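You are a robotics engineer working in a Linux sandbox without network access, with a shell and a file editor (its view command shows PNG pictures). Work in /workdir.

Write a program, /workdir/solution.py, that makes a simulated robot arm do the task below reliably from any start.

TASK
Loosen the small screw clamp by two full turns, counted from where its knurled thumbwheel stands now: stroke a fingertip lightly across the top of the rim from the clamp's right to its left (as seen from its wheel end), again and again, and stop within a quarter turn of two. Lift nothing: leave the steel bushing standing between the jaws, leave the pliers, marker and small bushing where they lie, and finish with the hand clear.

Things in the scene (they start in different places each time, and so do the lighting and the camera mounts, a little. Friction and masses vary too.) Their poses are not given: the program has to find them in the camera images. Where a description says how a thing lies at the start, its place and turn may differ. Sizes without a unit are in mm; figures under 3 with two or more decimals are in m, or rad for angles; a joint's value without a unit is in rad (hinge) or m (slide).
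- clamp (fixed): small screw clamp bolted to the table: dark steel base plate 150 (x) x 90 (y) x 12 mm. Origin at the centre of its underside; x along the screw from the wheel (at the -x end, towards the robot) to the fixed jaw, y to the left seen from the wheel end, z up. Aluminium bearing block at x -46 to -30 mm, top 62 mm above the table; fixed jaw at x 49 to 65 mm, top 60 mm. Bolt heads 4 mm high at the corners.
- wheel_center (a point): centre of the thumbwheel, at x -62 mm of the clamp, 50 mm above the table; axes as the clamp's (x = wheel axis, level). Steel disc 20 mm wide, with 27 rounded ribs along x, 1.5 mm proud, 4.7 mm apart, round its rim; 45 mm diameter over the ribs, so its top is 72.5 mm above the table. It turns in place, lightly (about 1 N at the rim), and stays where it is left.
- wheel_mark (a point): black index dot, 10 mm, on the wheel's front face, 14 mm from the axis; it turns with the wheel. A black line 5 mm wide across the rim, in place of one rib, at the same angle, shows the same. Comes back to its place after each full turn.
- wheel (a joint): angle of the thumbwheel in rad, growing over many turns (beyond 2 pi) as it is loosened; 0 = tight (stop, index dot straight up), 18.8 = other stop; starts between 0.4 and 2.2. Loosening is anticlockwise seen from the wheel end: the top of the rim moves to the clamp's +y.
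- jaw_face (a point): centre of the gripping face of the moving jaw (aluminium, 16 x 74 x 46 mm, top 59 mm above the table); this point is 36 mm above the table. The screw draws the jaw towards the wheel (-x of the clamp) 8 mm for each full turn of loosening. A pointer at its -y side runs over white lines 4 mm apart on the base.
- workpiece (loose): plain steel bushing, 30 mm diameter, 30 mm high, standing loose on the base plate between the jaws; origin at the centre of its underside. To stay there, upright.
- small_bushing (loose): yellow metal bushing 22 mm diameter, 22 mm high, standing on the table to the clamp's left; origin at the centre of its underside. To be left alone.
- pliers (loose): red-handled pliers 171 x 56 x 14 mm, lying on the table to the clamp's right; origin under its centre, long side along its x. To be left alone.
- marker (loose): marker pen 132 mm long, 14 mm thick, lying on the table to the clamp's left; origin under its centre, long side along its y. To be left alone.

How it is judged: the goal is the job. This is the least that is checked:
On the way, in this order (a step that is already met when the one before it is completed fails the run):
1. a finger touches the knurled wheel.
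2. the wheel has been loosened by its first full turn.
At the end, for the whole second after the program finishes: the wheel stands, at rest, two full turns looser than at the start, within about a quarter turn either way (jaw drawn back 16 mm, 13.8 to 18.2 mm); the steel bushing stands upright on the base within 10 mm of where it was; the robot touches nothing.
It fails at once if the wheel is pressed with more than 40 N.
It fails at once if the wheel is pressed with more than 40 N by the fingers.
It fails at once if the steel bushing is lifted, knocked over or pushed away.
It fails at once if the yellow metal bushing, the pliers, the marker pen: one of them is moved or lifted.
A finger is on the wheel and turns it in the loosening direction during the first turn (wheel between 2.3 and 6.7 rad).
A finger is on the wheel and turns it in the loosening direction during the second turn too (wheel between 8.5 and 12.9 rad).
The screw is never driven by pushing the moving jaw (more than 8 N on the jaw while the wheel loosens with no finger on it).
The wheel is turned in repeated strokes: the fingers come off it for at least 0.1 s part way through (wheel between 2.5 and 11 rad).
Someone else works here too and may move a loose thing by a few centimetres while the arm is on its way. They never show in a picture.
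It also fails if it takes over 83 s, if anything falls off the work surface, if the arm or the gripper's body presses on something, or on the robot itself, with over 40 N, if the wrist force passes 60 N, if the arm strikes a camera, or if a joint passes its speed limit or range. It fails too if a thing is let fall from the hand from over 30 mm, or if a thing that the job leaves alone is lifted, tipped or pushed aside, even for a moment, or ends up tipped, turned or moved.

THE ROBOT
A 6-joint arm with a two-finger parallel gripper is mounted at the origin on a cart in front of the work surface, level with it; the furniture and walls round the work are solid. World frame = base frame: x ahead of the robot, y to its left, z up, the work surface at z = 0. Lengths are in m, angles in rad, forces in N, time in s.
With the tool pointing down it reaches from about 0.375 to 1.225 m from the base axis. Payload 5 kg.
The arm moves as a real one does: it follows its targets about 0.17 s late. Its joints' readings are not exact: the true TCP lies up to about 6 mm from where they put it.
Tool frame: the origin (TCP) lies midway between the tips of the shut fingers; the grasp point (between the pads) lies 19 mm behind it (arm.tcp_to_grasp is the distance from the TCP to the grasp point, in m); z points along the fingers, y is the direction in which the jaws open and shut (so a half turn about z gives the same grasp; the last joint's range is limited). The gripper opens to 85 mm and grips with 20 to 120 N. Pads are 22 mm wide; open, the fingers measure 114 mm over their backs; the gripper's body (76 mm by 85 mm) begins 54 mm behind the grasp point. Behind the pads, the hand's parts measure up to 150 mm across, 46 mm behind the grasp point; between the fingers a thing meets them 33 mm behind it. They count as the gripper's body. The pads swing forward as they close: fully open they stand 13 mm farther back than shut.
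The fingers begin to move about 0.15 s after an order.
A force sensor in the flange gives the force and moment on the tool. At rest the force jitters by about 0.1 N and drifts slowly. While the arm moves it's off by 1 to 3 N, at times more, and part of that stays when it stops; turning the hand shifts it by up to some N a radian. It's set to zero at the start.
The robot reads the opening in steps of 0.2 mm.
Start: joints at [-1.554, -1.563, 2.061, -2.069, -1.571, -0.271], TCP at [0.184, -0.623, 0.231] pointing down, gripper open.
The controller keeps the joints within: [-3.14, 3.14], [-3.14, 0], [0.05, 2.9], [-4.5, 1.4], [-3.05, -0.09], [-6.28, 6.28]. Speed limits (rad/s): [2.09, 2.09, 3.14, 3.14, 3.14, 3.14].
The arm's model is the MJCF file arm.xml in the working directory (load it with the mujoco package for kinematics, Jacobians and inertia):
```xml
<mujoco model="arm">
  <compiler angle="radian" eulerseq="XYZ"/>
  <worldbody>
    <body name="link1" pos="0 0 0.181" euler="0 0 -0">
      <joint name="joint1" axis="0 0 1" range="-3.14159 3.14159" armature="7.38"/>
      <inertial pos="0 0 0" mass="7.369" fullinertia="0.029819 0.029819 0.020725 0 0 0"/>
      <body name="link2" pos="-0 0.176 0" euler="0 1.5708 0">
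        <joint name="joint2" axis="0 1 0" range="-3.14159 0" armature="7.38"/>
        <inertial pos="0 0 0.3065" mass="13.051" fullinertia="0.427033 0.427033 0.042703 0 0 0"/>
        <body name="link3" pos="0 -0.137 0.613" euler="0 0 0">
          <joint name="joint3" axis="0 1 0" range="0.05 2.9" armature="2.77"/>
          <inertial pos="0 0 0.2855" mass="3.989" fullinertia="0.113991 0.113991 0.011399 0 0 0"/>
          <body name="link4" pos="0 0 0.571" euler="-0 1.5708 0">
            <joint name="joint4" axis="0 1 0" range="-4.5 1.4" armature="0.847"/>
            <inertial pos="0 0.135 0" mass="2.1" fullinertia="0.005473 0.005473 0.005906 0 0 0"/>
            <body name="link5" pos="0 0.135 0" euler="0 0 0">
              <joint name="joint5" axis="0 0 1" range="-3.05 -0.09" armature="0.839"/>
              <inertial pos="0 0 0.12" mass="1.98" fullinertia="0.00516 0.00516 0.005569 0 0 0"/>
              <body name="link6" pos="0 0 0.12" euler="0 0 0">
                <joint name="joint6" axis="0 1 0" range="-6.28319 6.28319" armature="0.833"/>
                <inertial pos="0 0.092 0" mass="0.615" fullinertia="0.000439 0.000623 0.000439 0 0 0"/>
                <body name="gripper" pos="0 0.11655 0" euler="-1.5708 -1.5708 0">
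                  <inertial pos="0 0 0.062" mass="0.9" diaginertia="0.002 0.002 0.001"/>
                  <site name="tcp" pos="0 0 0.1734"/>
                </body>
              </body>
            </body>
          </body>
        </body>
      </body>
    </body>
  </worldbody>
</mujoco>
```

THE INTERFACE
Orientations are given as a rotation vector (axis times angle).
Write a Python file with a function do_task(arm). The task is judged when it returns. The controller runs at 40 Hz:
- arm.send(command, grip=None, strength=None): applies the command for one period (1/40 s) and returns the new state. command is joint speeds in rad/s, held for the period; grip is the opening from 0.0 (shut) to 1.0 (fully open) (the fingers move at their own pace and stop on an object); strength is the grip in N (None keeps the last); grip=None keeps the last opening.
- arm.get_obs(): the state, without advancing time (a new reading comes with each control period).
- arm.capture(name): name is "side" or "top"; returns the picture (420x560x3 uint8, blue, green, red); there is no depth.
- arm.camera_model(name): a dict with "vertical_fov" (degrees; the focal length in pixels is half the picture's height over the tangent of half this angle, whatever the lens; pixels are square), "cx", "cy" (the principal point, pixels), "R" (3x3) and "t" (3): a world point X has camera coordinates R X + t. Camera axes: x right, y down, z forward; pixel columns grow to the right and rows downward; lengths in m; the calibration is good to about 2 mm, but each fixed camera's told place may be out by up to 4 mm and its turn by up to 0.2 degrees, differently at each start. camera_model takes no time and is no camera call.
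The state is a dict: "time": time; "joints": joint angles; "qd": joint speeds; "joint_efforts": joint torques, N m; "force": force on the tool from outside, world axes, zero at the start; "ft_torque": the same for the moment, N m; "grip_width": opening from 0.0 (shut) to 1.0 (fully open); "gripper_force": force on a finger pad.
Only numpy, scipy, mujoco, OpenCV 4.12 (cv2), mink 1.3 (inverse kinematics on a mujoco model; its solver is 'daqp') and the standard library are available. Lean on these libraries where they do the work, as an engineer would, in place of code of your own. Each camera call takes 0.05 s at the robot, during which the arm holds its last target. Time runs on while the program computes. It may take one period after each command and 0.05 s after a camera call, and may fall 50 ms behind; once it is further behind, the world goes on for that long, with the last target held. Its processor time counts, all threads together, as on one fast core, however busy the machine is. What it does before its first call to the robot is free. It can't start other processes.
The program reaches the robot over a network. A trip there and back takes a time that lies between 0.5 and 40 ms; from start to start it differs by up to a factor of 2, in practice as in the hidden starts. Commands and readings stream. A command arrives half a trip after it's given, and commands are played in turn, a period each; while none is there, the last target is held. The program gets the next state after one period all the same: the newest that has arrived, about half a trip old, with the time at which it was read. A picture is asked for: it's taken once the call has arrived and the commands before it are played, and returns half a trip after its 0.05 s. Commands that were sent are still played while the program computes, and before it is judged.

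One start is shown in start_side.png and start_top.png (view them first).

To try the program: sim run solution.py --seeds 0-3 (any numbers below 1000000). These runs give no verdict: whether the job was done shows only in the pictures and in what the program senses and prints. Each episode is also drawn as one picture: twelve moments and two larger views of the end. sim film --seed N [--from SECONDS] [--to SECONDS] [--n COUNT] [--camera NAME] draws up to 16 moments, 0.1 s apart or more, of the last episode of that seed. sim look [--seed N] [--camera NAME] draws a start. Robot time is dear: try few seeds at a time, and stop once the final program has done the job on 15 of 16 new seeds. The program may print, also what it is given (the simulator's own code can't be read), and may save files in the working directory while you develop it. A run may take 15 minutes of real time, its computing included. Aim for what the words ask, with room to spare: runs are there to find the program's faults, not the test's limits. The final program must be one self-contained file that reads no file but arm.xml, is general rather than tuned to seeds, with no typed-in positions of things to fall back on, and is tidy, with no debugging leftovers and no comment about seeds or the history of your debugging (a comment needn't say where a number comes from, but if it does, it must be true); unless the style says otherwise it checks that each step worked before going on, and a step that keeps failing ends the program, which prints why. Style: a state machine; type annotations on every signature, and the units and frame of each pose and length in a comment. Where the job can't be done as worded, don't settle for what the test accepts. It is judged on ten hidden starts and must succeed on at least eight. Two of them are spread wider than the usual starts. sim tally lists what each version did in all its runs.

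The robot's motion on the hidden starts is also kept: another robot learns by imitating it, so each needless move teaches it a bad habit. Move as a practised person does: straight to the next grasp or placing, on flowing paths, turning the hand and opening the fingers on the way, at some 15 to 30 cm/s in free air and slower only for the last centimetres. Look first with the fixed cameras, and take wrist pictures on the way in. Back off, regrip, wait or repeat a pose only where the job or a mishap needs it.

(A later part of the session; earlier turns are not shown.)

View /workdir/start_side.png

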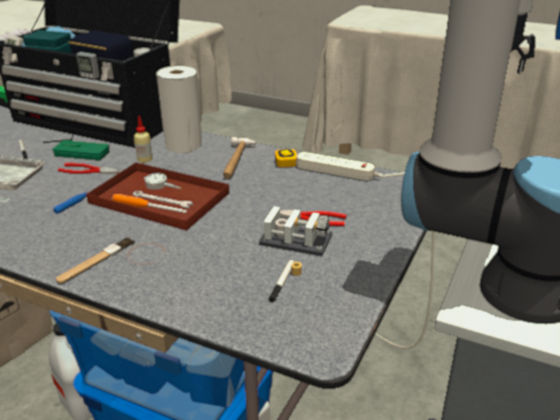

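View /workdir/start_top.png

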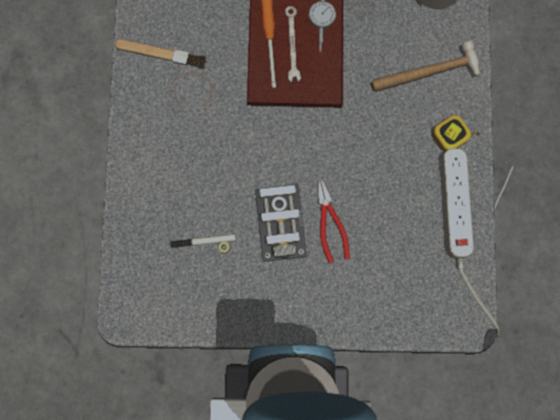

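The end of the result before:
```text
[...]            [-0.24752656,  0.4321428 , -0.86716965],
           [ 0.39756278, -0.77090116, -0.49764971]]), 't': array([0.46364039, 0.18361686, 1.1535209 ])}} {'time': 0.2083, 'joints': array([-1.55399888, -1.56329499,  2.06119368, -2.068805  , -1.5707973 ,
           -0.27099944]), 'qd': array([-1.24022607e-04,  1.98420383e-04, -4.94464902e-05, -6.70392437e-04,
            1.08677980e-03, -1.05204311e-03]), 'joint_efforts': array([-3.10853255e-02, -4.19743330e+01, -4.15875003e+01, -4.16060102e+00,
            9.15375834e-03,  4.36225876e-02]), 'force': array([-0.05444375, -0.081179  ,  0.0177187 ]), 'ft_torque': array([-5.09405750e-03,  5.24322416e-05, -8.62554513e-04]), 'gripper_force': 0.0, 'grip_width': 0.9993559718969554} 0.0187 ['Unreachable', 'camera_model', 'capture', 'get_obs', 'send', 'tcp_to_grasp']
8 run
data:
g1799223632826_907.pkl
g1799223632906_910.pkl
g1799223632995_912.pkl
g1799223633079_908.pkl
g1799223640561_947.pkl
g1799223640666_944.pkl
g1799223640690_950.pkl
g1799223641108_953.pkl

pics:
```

```bash
cd /workdir; cat > v.py <<'E'
import pickle,glob,cv2,numpy as np
ims=[];z=[]
for f in sorted(glob.glob('data/g*')):
    d=pickle.load(open(f,'rb'))
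    ims.append(np.vstack([d['top'][0][100:380,130:450],d['side'][0][100:380,130:450]]))
    print((d['top'][0].astype(float)-d['top'][1]).std(),[-d['m'][c]['R'].T@d['m'][c]['t'] for c in('top','side')])
cv2.imwrite('z.png',cv2.resize(np.vstack([np.hstack(ims[:4]),np.hstack(ims[4:8])]),None,fx=1.4,fy=1.4,interpolation=cv2.INTER_CUBIC))
E
python v.py
```

View /workdir/z.png

```text
1.6468937589816601 [array([0.34651249, 0.04394179, 1.36905945]), array([-0.00578309,  1.04698576,  0.73142331])]
1.6707615091993575 [array([0.34876395, 0.02537749, 1.38813698]), array([-0.00612445,  1.04255074,  0.74546608])]
1.673753346504767 [array([0.34876228, 0.03249622, 1.36616369]), array([0.01174342, 1.05218526, 0.75438553])]
1.6666573856313696 [array([0.33328092, 0.02592812, 1.39279816]), array([0.01626918, 1.04590051, 0.74911886])]
1.7125628004671702 [array([0.324333  , 0.03154022, 1.39305613]), array([0.02379956, 1.04218732, 0.73915599])]
1.6719499276037906 [array([0.35054221, 0.03099332, 1.36363556]), array([8.52955424e-04, 1.05414426e+00, 7.54891799e-01])]
1.7492615059498633 [array([0.33299744, 0.01231732, 1.39252364]), array([-0.00211452,  1.04004834,  0.75406766])]
1.7572474262163011 [array([0.35058506, 0.04247884, 1.36236703]), array([-0.00349383,  1.02685588,  0.72446037])]
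```

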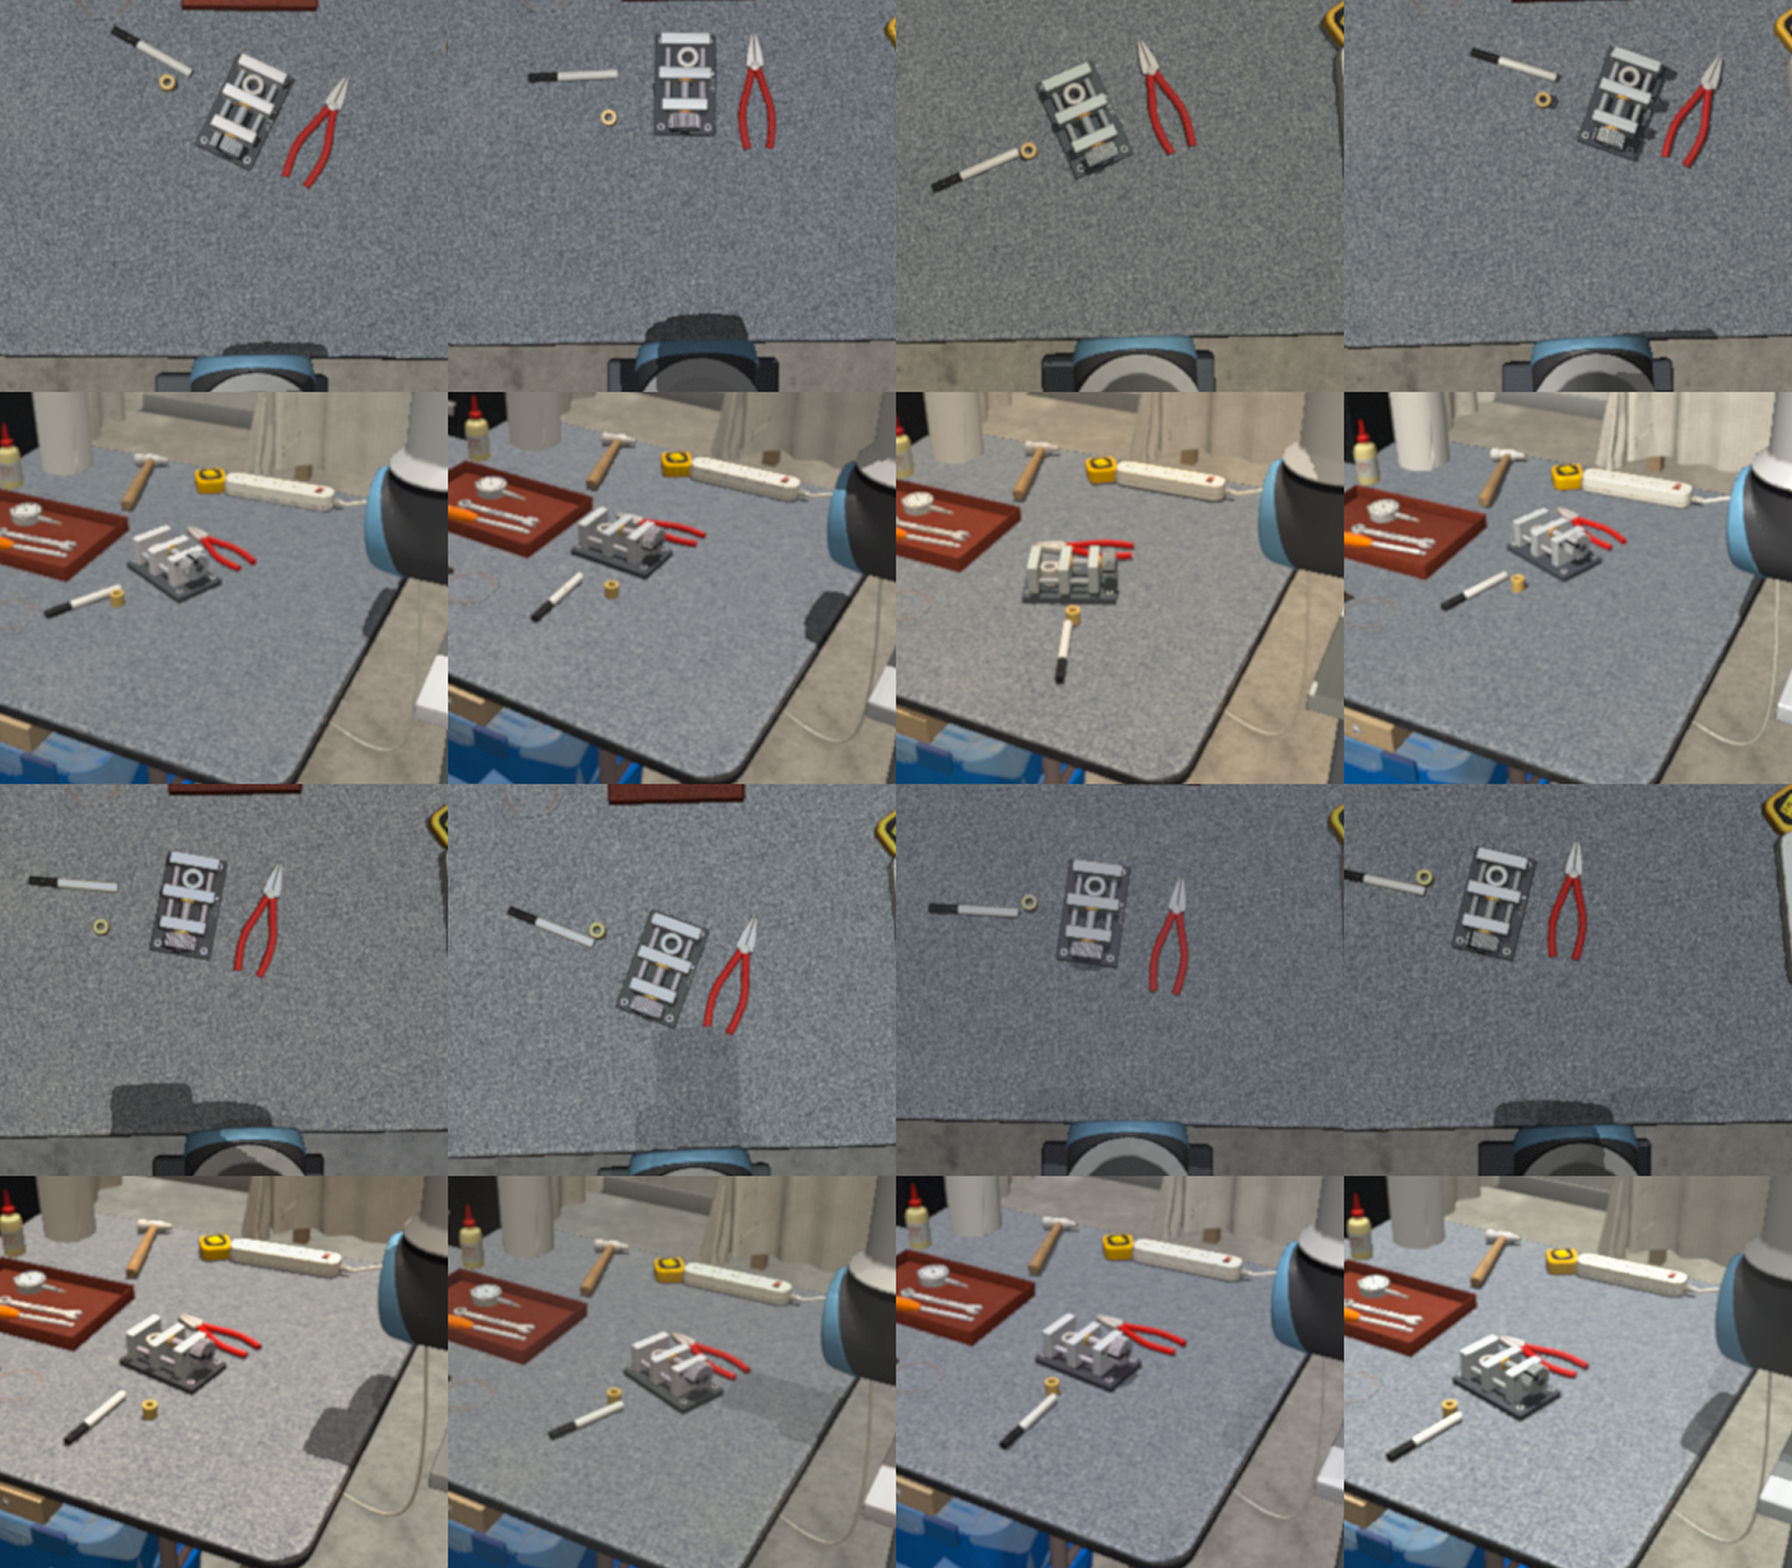

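```bash
cd /workdir; cat > per.py <<'E'
import numpy as np, cv2
from scipy.optimize import minimize
from scipy.ndimage import map_coordinates
def rotz(a):
    c,s=np.cos(a),np.sin(a); return np.array([[c,-s,0],[s,c,0],[0,0,1.]])
def project(m,X):
    f=210/np.tan(np.radians(m['vertical_fov'])/2)
    c=X@m['R'].T+m['t']
    return f*c[...,:2]/c[...,2:]+[m['cx'],m['cy']]
def sample(img,m,X):
    uv=project(m,X).astype(np.float32)
    return cv2.remap(img,uv[...,0],uv[...,1],cv2.INTER_CUBIC,borderMode=cv2.BORDER_REPLICATE)
def grey(im): return im.astype(np.float32).mean(2)
def grid(xs,ys,z):
    X,Y=np.meshgrid(xs,ys,indexing='ij'); return np.stack([X,Y,np.full_like(X,z)],-1)
def coarse(img,m):
    s=.002; xs=np.arange(.25,1.0,s); ys=np.arange(-.45,.45,s)
    plan=sample(img,m,grid(xs,ys,.06))
    k=np.arange(-42,43)*s; G=grid(k,k,0); best=(-1,)
    for yaw in np.radians(np.arange(-80,81,5)):
        P=G@rotz(yaw); x,y=P[...,0],P[...,1]
        T=np.zeros(x.shape,np.float32)
        base=(abs(x)<.075)&(abs(y)<.045); T[base]=-1
        for c in(-.038,.009,.057): T[(abs(x-c)<.008)&(abs(y)<.035)]=1.5
        T[(abs(x+.062)<.01)&(abs(y)<.022)]=0
        r=cv2.matchTemplate(plan,cv2.GaussianBlur(T,(0,0),1),cv2.TM_CCOEFF_NORMED)
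        _,v,_,(j,i)=cv2.minMaxLoc(r)
        if v>best[0]: best=(v,xs[i+42],ys[j+42],yaw)
    return best
E
cat > v.py <<'E'
import pickle,glob,time
from per import *
rows=[]
for f in sorted(glob.glob('data/g*')):
    d=pickle.load(open(f,'rb'))
    t=time.process_time();b=coarse(grey(d['top'][0]),d['m']['top']);print(np.round(b,3),time.process_time()-t)
    G=grid(np.arange(.1,-.1,-.0005),np.arange(.055,-.055,-.0005),.06)@rotz(b[3]).T+[b[1],b[2],0]
    rows.append(np.vstack([sample(d[c][0],d['m'][c],G) for c in('top','side')]))
cv2.imwrite('z.png',np.hstack(rows))
E
python v.py
```

View /workdir/z.png

```text
[ 0.708  0.602  0.012 -0.436] 0.09934515999999993
[0.704 0.622 0.01  0.   ] 0.08709973000000004
[0.686 0.558 0.072 0.436] 0.09397992
[ 0.675  0.596 -0.054 -0.349] 0.09507608999999984
[ 0.705  0.58   0.074 -0.175] 0.08920620000000001
[ 0.681  0.502  0.032 -0.349] 0.09049767999999991
[ 0.677  0.554  0.058 -0.087] 0.08602451000000011
[ 0.713  0.568  0.11  -0.262] 0.09041147999999999
```

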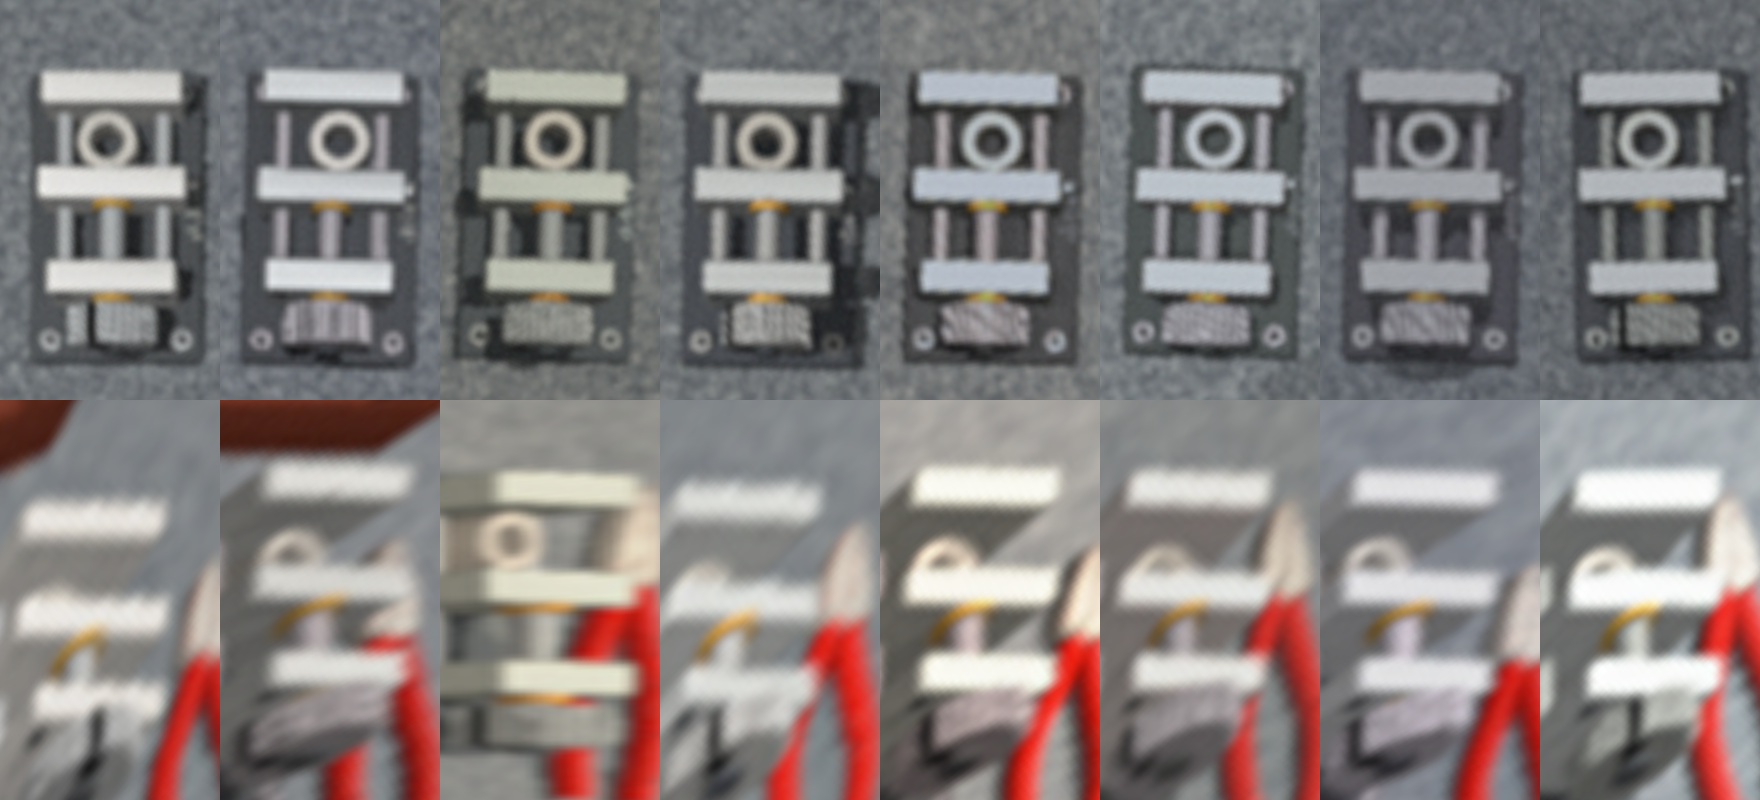

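```bash
cd /workdir; cat >> per.py <<'E'
BARS=((-.038,.032),(.0095,.037),(.057,.035))
def bar_template(s):
    G=grid(np.arange(-.066,.0851,s),np.arange(-.05,.0501,s),0); x,y=G[...,0],G[...,1]
    T=sum(np.clip((.008-abs(x-c))/s+.5,0,1)*np.clip((w-abs(y))/s+.5,0,1) for c,w in BARS).astype(np.float32)
    return cv2.GaussianBlur(T,(0,0),.0015/s)-cv2.GaussianBlur(T,(0,0),.007/s)
def match(img,m,c,yaws,reach,s):
    T=bar_template(s); n=round(reach/s); best=(-1,)
    G=grid(-.066+s*np.arange(-n,T.shape[0]+n),-.05+s*np.arange(-n,T.shape[1]+n),.06)
    for yaw in yaws:
        R=rotz(yaw); plan=sample(img,m,G@R.T+c)
        _,v,_,(j,i)=cv2.minMaxLoc(cv2.matchTemplate(plan,T,cv2.TM_CCOEFF_NORMED))
        if v>best[0]: best=(v,c+R@[(i-n)*s,(j-n)*s,0],yaw)
    return best
def locate(top,side,mt,ms):
    v,x,y,yaw=coarse(top,mt)
    a=match(top,mt,np.array([x,y,0]),yaw+np.radians(np.arange(-4,4.1,.5)),.005,.001)
    b=match(side,ms,a[1],[a[2]],.035,.001)
    from scipy.optimize import least_squares
    up=np.array([0,0,.06])
    r=least_squares(lambda p:np.r_[project(mt,np.r_[p,.06])-project(mt,a[1]+up),project(ms,np.r_[p,.06])-project(ms,b[1]+up)],a[1][:2])
    return a,b,np.r_[r.x,0]
E
cat > v.py <<'E'
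import pickle,glob,time
from per import *
rows=[]
for f in sorted(glob.glob('data/g*')):
    d=pickle.load(open(f,'rb'))
    t=time.process_time();a,b,c=locate(grey(d['top'][0]),grey(d['side'][0]),d['m']['top'],d['m']['side']);print(round(a[0],2),round(b[0],2),np.round((b[1]-a[1])*1e3,1),np.round((c-a[1])*1e3,1),np.degrees(a[2]),time.process_time()-t)
    G=grid(np.arange(.1,-.1,-.0005),np.arange(.055,-.055,-.0005),.06)@rotz(a[2]).T
    rows.append(np.vstack([sample(d[c][0],d['m'][c],G+p[1]) for c,p in(('top',a),('side',b))]))
cv2.imwrite('z.png',np.hstack(rows))
E
python v.py
cat > mot.py <<'E'
import numpy as np, mujoco, mink
from scipy.spatial.transform import Rotation as Rot
DT=.025
class M:
    def __init__(s,arm,model):
        s.arm=arm; s.o=arm.get_obs(); s.cfg=mink.Configuration(model); s.cfg.update(s.o['joints'].copy())
        s.meas=mink.Configuration(model)
        s.task=mink.FrameTask('tcp','site',1.,1.)
        T=s.cfg.get_transform_frame_to_world('tcp','site'); s.p=T.translation().copy(); s.R=T.rotation().as_matrix()
        s.log=[]; s.tag=0
    def tcp(s):
        s.meas.update(s.o['joints']); return s.meas.get_transform_frame_to_world('tcp','site').translation().copy()
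    def step(s,p,R=None,grip=None):
        s.p=np.array(p); 
        if R is not None: s.R=R
        s.task.set_target(mink.SE3.from_rotation_and_translation(mink.SO3.from_matrix(s.R),s.p))
        v=mink.solve_ik(s.cfg,[s.task],DT,'daqp',damping=1e-9); s.cfg.integrate_inplace(v,DT)
        s.o=s.arm.send(v,grip=grip)
        s.log.append(np.r_[s.o['time'],s.tag,s.p,s.tcp(),s.o['force'],s.o['ft_torque'],s.o['grip_width'],s.o['gripper_force']])
def mj(u): return u**3*(10-15*u+6*u*u)
E
cat per.py mot.py > ex1.py; cat >> ex1.py <<'E'
import pickle
model=mujoco.MjModel.from_xml_path('arm.xml')
def do_task(arm):
    ms=arm.camera_model('side');mt=arm.camera_model('top')
    top=arm.capture('top');side=arm.capture('side')
    a,b,c=locate(grey(top),grey(side),mt,ms)
    Rc=rotz(a[2]); W=c+Rc@[-.062,0,.0725]
    m=M(arm,model); R0=m.R; p0=m.p
    cands=[np.column_stack([s*Rc[:,1],s*Rc[:,0],[0,0,-1]]) for s in(1,-1)]
    rv=min((Rot.from_matrix(R@R0.T).as_rotvec() for R in cands),key=np.linalg.norm)
    print(R0.round(2),rv,W)
    p3=W+[0,0,.012];p2=W+[0,0,.15];p1=p0+(p2-p0)*.4
    pics=[]
    N=140
    for i in range(1,N+1):
        u=mj(i/N); m.step((1-u)**3*p0+3*u*(1-u)**2*p1+3*u*u*(1-u)*p2+u**3*p3,Rot.from_rotvec(rv*min(1,u*1.1)).as_matrix()@R0,grip=0.)
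    m.tag=1
    for i in range(20): m.step(m.p)
    pics.append(arm.capture('side'));top2=arm.capture('top')
    f0=np.mean([l[8:11] for l in m.log[-8:]],0)
    m.tag=2
    for i in range(400):
        m.step(m.p-[0,0,.003*DT])
        if m.o['force'][2]-f0[2]>4: break
    m.tag=3
    for i in range(20): m.step(m.p)
    pics.append(arm.capture('side'))
    m.tag=4
    while m.o['force'][2]-f0[2]>5: m.step(m.p+[0,0,.001*DT])
    for i in range(20): m.step(m.p)
    Z=m.p.copy(); print(Z-W)
    def go(p,T):
        q=m.p.copy();n=round(T/DT)
        for i in range(1,n+1):
            m.step(q+(p-q)*mj(i/n))
            if np.linalg.norm(m.o['force']-f0)>25: return
    ey=Rc[:,1];ez=Rc[:,2]
    m.tag=5; go(Z+.025*ey,1.5)
    for k,T in enumerate((3,1.5,1)):
        m.tag=6; go(Z+.025*ey+.006*ez,.3); go(Z-.025*ey+.006*ez,.6); go(Z-.025*ey,.3)
        pics.append(arm.capture('side'))
        m.tag=7+k; go(Z+.025*ey,T)
    m.tag=10;go(m.p+.05*ez,.7)
    for i in range(10): m.step(m.p)
    pics.append(arm.capture('side'))
    pickle.dump(dict(log=np.array(m.log),pics=pics,top=top,top2=top2,side=side,ms=ms,mt=mt,a=a,b=b,W=W,Rc=Rc),open('data/ex1.pkl','wb'))
E
sim run ex1.py --seeds 0; python -c "import matplotlib"
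```

```text
0.73 0.6 [-10.6  12.7   0. ] [-2.3  1.5  0. ] -25.0 0.13519961999999985
0.72 0.54 [ 2.9 -3.1  0. ] [ 0.7 -0.3  0. ] -1.5000000000000002 0.13527774000000004
0.68 0.6 [ 1.8 -6.8  0. ] [-0.1 -1.4  0. ] 23.0 0.12580316999999996
0.66 0.56 [-2.2 13.7  0. ] [0.7 2.5 0. ] -21.0 0.13031203999999996
0.69 0.57 [1.4 1.8 0. ] [0.8 0.6 0. ] -11.5 0.1231756100000001
0.7 0.6 [2.6 6.5 0. ] [1.7 1.7 0. ] -22.0 0.12082974000000002
0.67 0.62 [-0.8  2.1  0. ] [-0.1  0.4  0. ] -6.5 0.11951586000000014
0.75 0.56 [-0.5  2.2  0. ] [0.1 0.5 0. ] -13.999999999999998 0.12132767000000011
seed 0: ran (23.91 s, 0.07 s of it while the program computed)
  peaks (forces smoothed over 0.04 s; joint_speed as a share of its limit): {'wrist_N': 13.53, 'joint_speed': 0.51}
  printed:
    [[ 0.28 -0.96  0.  ]
     [-0.96 -0.28 -0.  ]
     [ 0.    0.   -1.  ]] [ 9.66013058e-05 -3.62621033e-05 -7.24139104e-01] [0.54352927 0.03970961 0.0725    ]
    [ 0.        0.       -0.002275]
seed 0 drawn, picture: /workdir/pics/film_9_0.png
1 run
Traceback (most recent call last):
  File "<string>", line 1, in <module>
    import matplotlib
ModuleNotFoundError: No module named 'matplotlib'
```

```bash
cd /workdir; cat > pl.py <<'E'
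import numpy as np,cv2
def plot(series,W=1700,H=260):
    out=[]
    for name,t,ys in series:
        im=np.full((H,W,3),255,np.uint8); lo=min(y.min() for y in ys);hi=max(y.max() for y in ys)+1e-9
        X=lambda t_:(60+(t_-t.min())/(t.max()-t.min())*(W-70)); Y=lambda y:(H-20-(y-lo)/(hi-lo)*(H-35))
        for v in np.linspace(lo,hi,6):
            cv2.line(im,(60,int(Y(v))),(W,int(Y(v))),(225,)*3);cv2.putText(im,'%.2f'%v,(0,int(Y(v))+4),0,.4,(0,0,0))
        for v in np.arange(np.ceil(t.min()),t.max()):
            cv2.line(im,(int(X(v)),0),(int(X(v)),H-20),(225,)*3);cv2.putText(im,'%d'%v,(int(X(v)),H-5),0,.4,(0,0,0))
        for y,c in zip(ys,[(0,0,220),(0,150,0),(220,0,0),(0,0,0)]): cv2.polylines(im,[np.c_[X(t),Y(y)].astype(np.int32)],False,c,1,cv2.LINE_AA)
        cv2.putText(im,name,(70,14),0,.5,(0,0,0));out.append(im)
    return np.vstack(out)
E
cat > v.py <<'E'
import pickle
from pl import *
from per import *
d=pickle.load(open('data/ex1.pkl','rb'));L=d['log'];R=d['Rc']
t=L[:,0];c=(L[:,2:5]-d['W'])@R*1e3;p=(L[:,5:8]-d['W'])@R*1e3;F=L[:,8:11]@R
k=t>4.2
cv2.imwrite('p.png',plot([('y',t[k],[c[k,1],p[k,1]]),('z',t[k],[c[k,2].clip(-9,8),p[k,2].clip(-9,8)]),('x',t[k],[c[k,0],p[k,0]]),('F',t[k],list(F[k].T)),('F all',t,list(F.T))]))
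u=project(d['ms'],d['W']).astype(int)
ims=[cv2.resize(i[u[1]-70:u[1]+40,u[0]-70:u[0]+40],None,fx=4,fy=4,interpolation=cv2.INTER_CUBIC) for i in [d['side']]+d['pics']]
u=project(d['mt'],d['W']).astype(int);i=d['top2'];ims.append(cv2.resize(i[u[1]-70:u[1]+40,u[0]-70:u[0]+40],None,fx=4,fy=4))
cv2.imwrite('z.png',np.vstack([np.hstack(ims[:4]),np.hstack(ims[4:])]))
i=np.where(L[:,1]==3)[0][0]
np.set_printoptions(suppress=True,precision=3,linewidth=150)
print(np.c_[t,c[:,2],p[:,2],F,L[:,-2:]][i-12:i+22])
E
python v.py
```

View /workdir/p.png

View /workdir/z.png

View /workdir/pics/film_9_0.png

```text
[[ 8.95  -2.025 -1.538  3.835 -0.604  0.226  0.     0.   ]
 [ 8.975 -2.1   -1.615  4.334 -0.791  0.365  0.     0.   ]
 [ 9.    -2.175 -1.691  4.149 -0.625  0.358  0.     0.   ]
 [ 9.025 -2.25  -1.763  4.176 -0.61   0.401  0.     0.   ]
 [ 9.05  -2.325 -1.838  4.113 -0.85   0.164  0.     0.   ]
 [ 9.075 -2.4   -1.914  4.144 -0.711  0.344  0.     0.   ]
 [ 9.1   -2.475 -1.992  3.907 -0.573  0.234  0.     0.   ]
 [ 9.125 -2.55  -2.065  4.077 -0.53   0.486  0.     0.   ]
 [ 9.15  -2.625 -2.142  4.164 -0.623  0.433  0.     0.102]
 [ 9.175 -2.7   -2.205  3.689 -0.738  2.079  0.     0.859]
 [ 9.2   -2.775 -2.249  3.113 -0.967  3.25   0.     1.535]
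 [ 9.225 -2.85  -2.295  2.33  -1.277  4.57   0.     2.234]
 [ 9.25  -2.85  -2.337  1.63  -1.26   6.311  0.     2.94 ]
 [ 9.275 -2.85  -2.375  0.99  -1.306  7.765  0.     3.617]
 [ 9.3   -2.85  -2.404  0.505 -1.592  8.692  0.     4.195]
 [ 9.325 -2.85  -2.431 -0.048 -1.405  9.634  0.     4.652]
 [ 9.35  -2.85  -2.448 -0.23  -1.454 10.283  0.     5.007]
 [ 9.375 -2.85  -2.463 -0.592 -1.312 10.961  0.     5.279]
 [ 9.4   -2.85  -2.474 -0.782 -1.456 11.276  0.     5.485]
 [ 9.425 -2.85  -2.476 -1.156 -1.425 11.699  0.     5.64 ]
 [ 9.45  -2.85  -2.492 -1.24  -1.423 11.741  0.     5.757]
 [ 9.475 -2.85  -2.492 -1.257 -1.329 12.044  0.     5.845]
 [ 9.5   -2.85  -2.496 -1.553 -1.538 12.022  0.     5.912]
 [ 9.525 -2.85  -2.5   -1.339 -1.401 12.132  0.     5.961]
 [ 9.55  -2.85  -2.5   -1.552 -1.448 12.375  0.     5.999]
 [ 9.575 -2.85  -2.5   -1.493 -1.452 12.248  0.     6.026]
 [ 9.6   -2.85  -2.502 -1.483 -1.439 12.494  0.     6.048]
 [ 9.625 -2.85  -2.505 -1.544 -1.332 12.65   0.     6.064]
 [ 9.65  -2.85  -2.506 -1.592 -1.643 12.58   0.     6.076]
 [ 9.675 -2.85  -2.502 -1.695 -1.672 12.473  0.     6.085]
 [ 9.7   -2.85  -2.506 -1.65  -1.541 12.589  0.     6.092]
 [ 9.725 -2.85  -2.506 -1.757 -1.502 12.399  0.     6.098]
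 [ 9.8   -2.825 -2.508 -1.673 -1.346 12.372  0.     6.108]
 [ 9.825 -2.8   -2.502 -1.482 -1.524 12.352  0.     6.098]]
```

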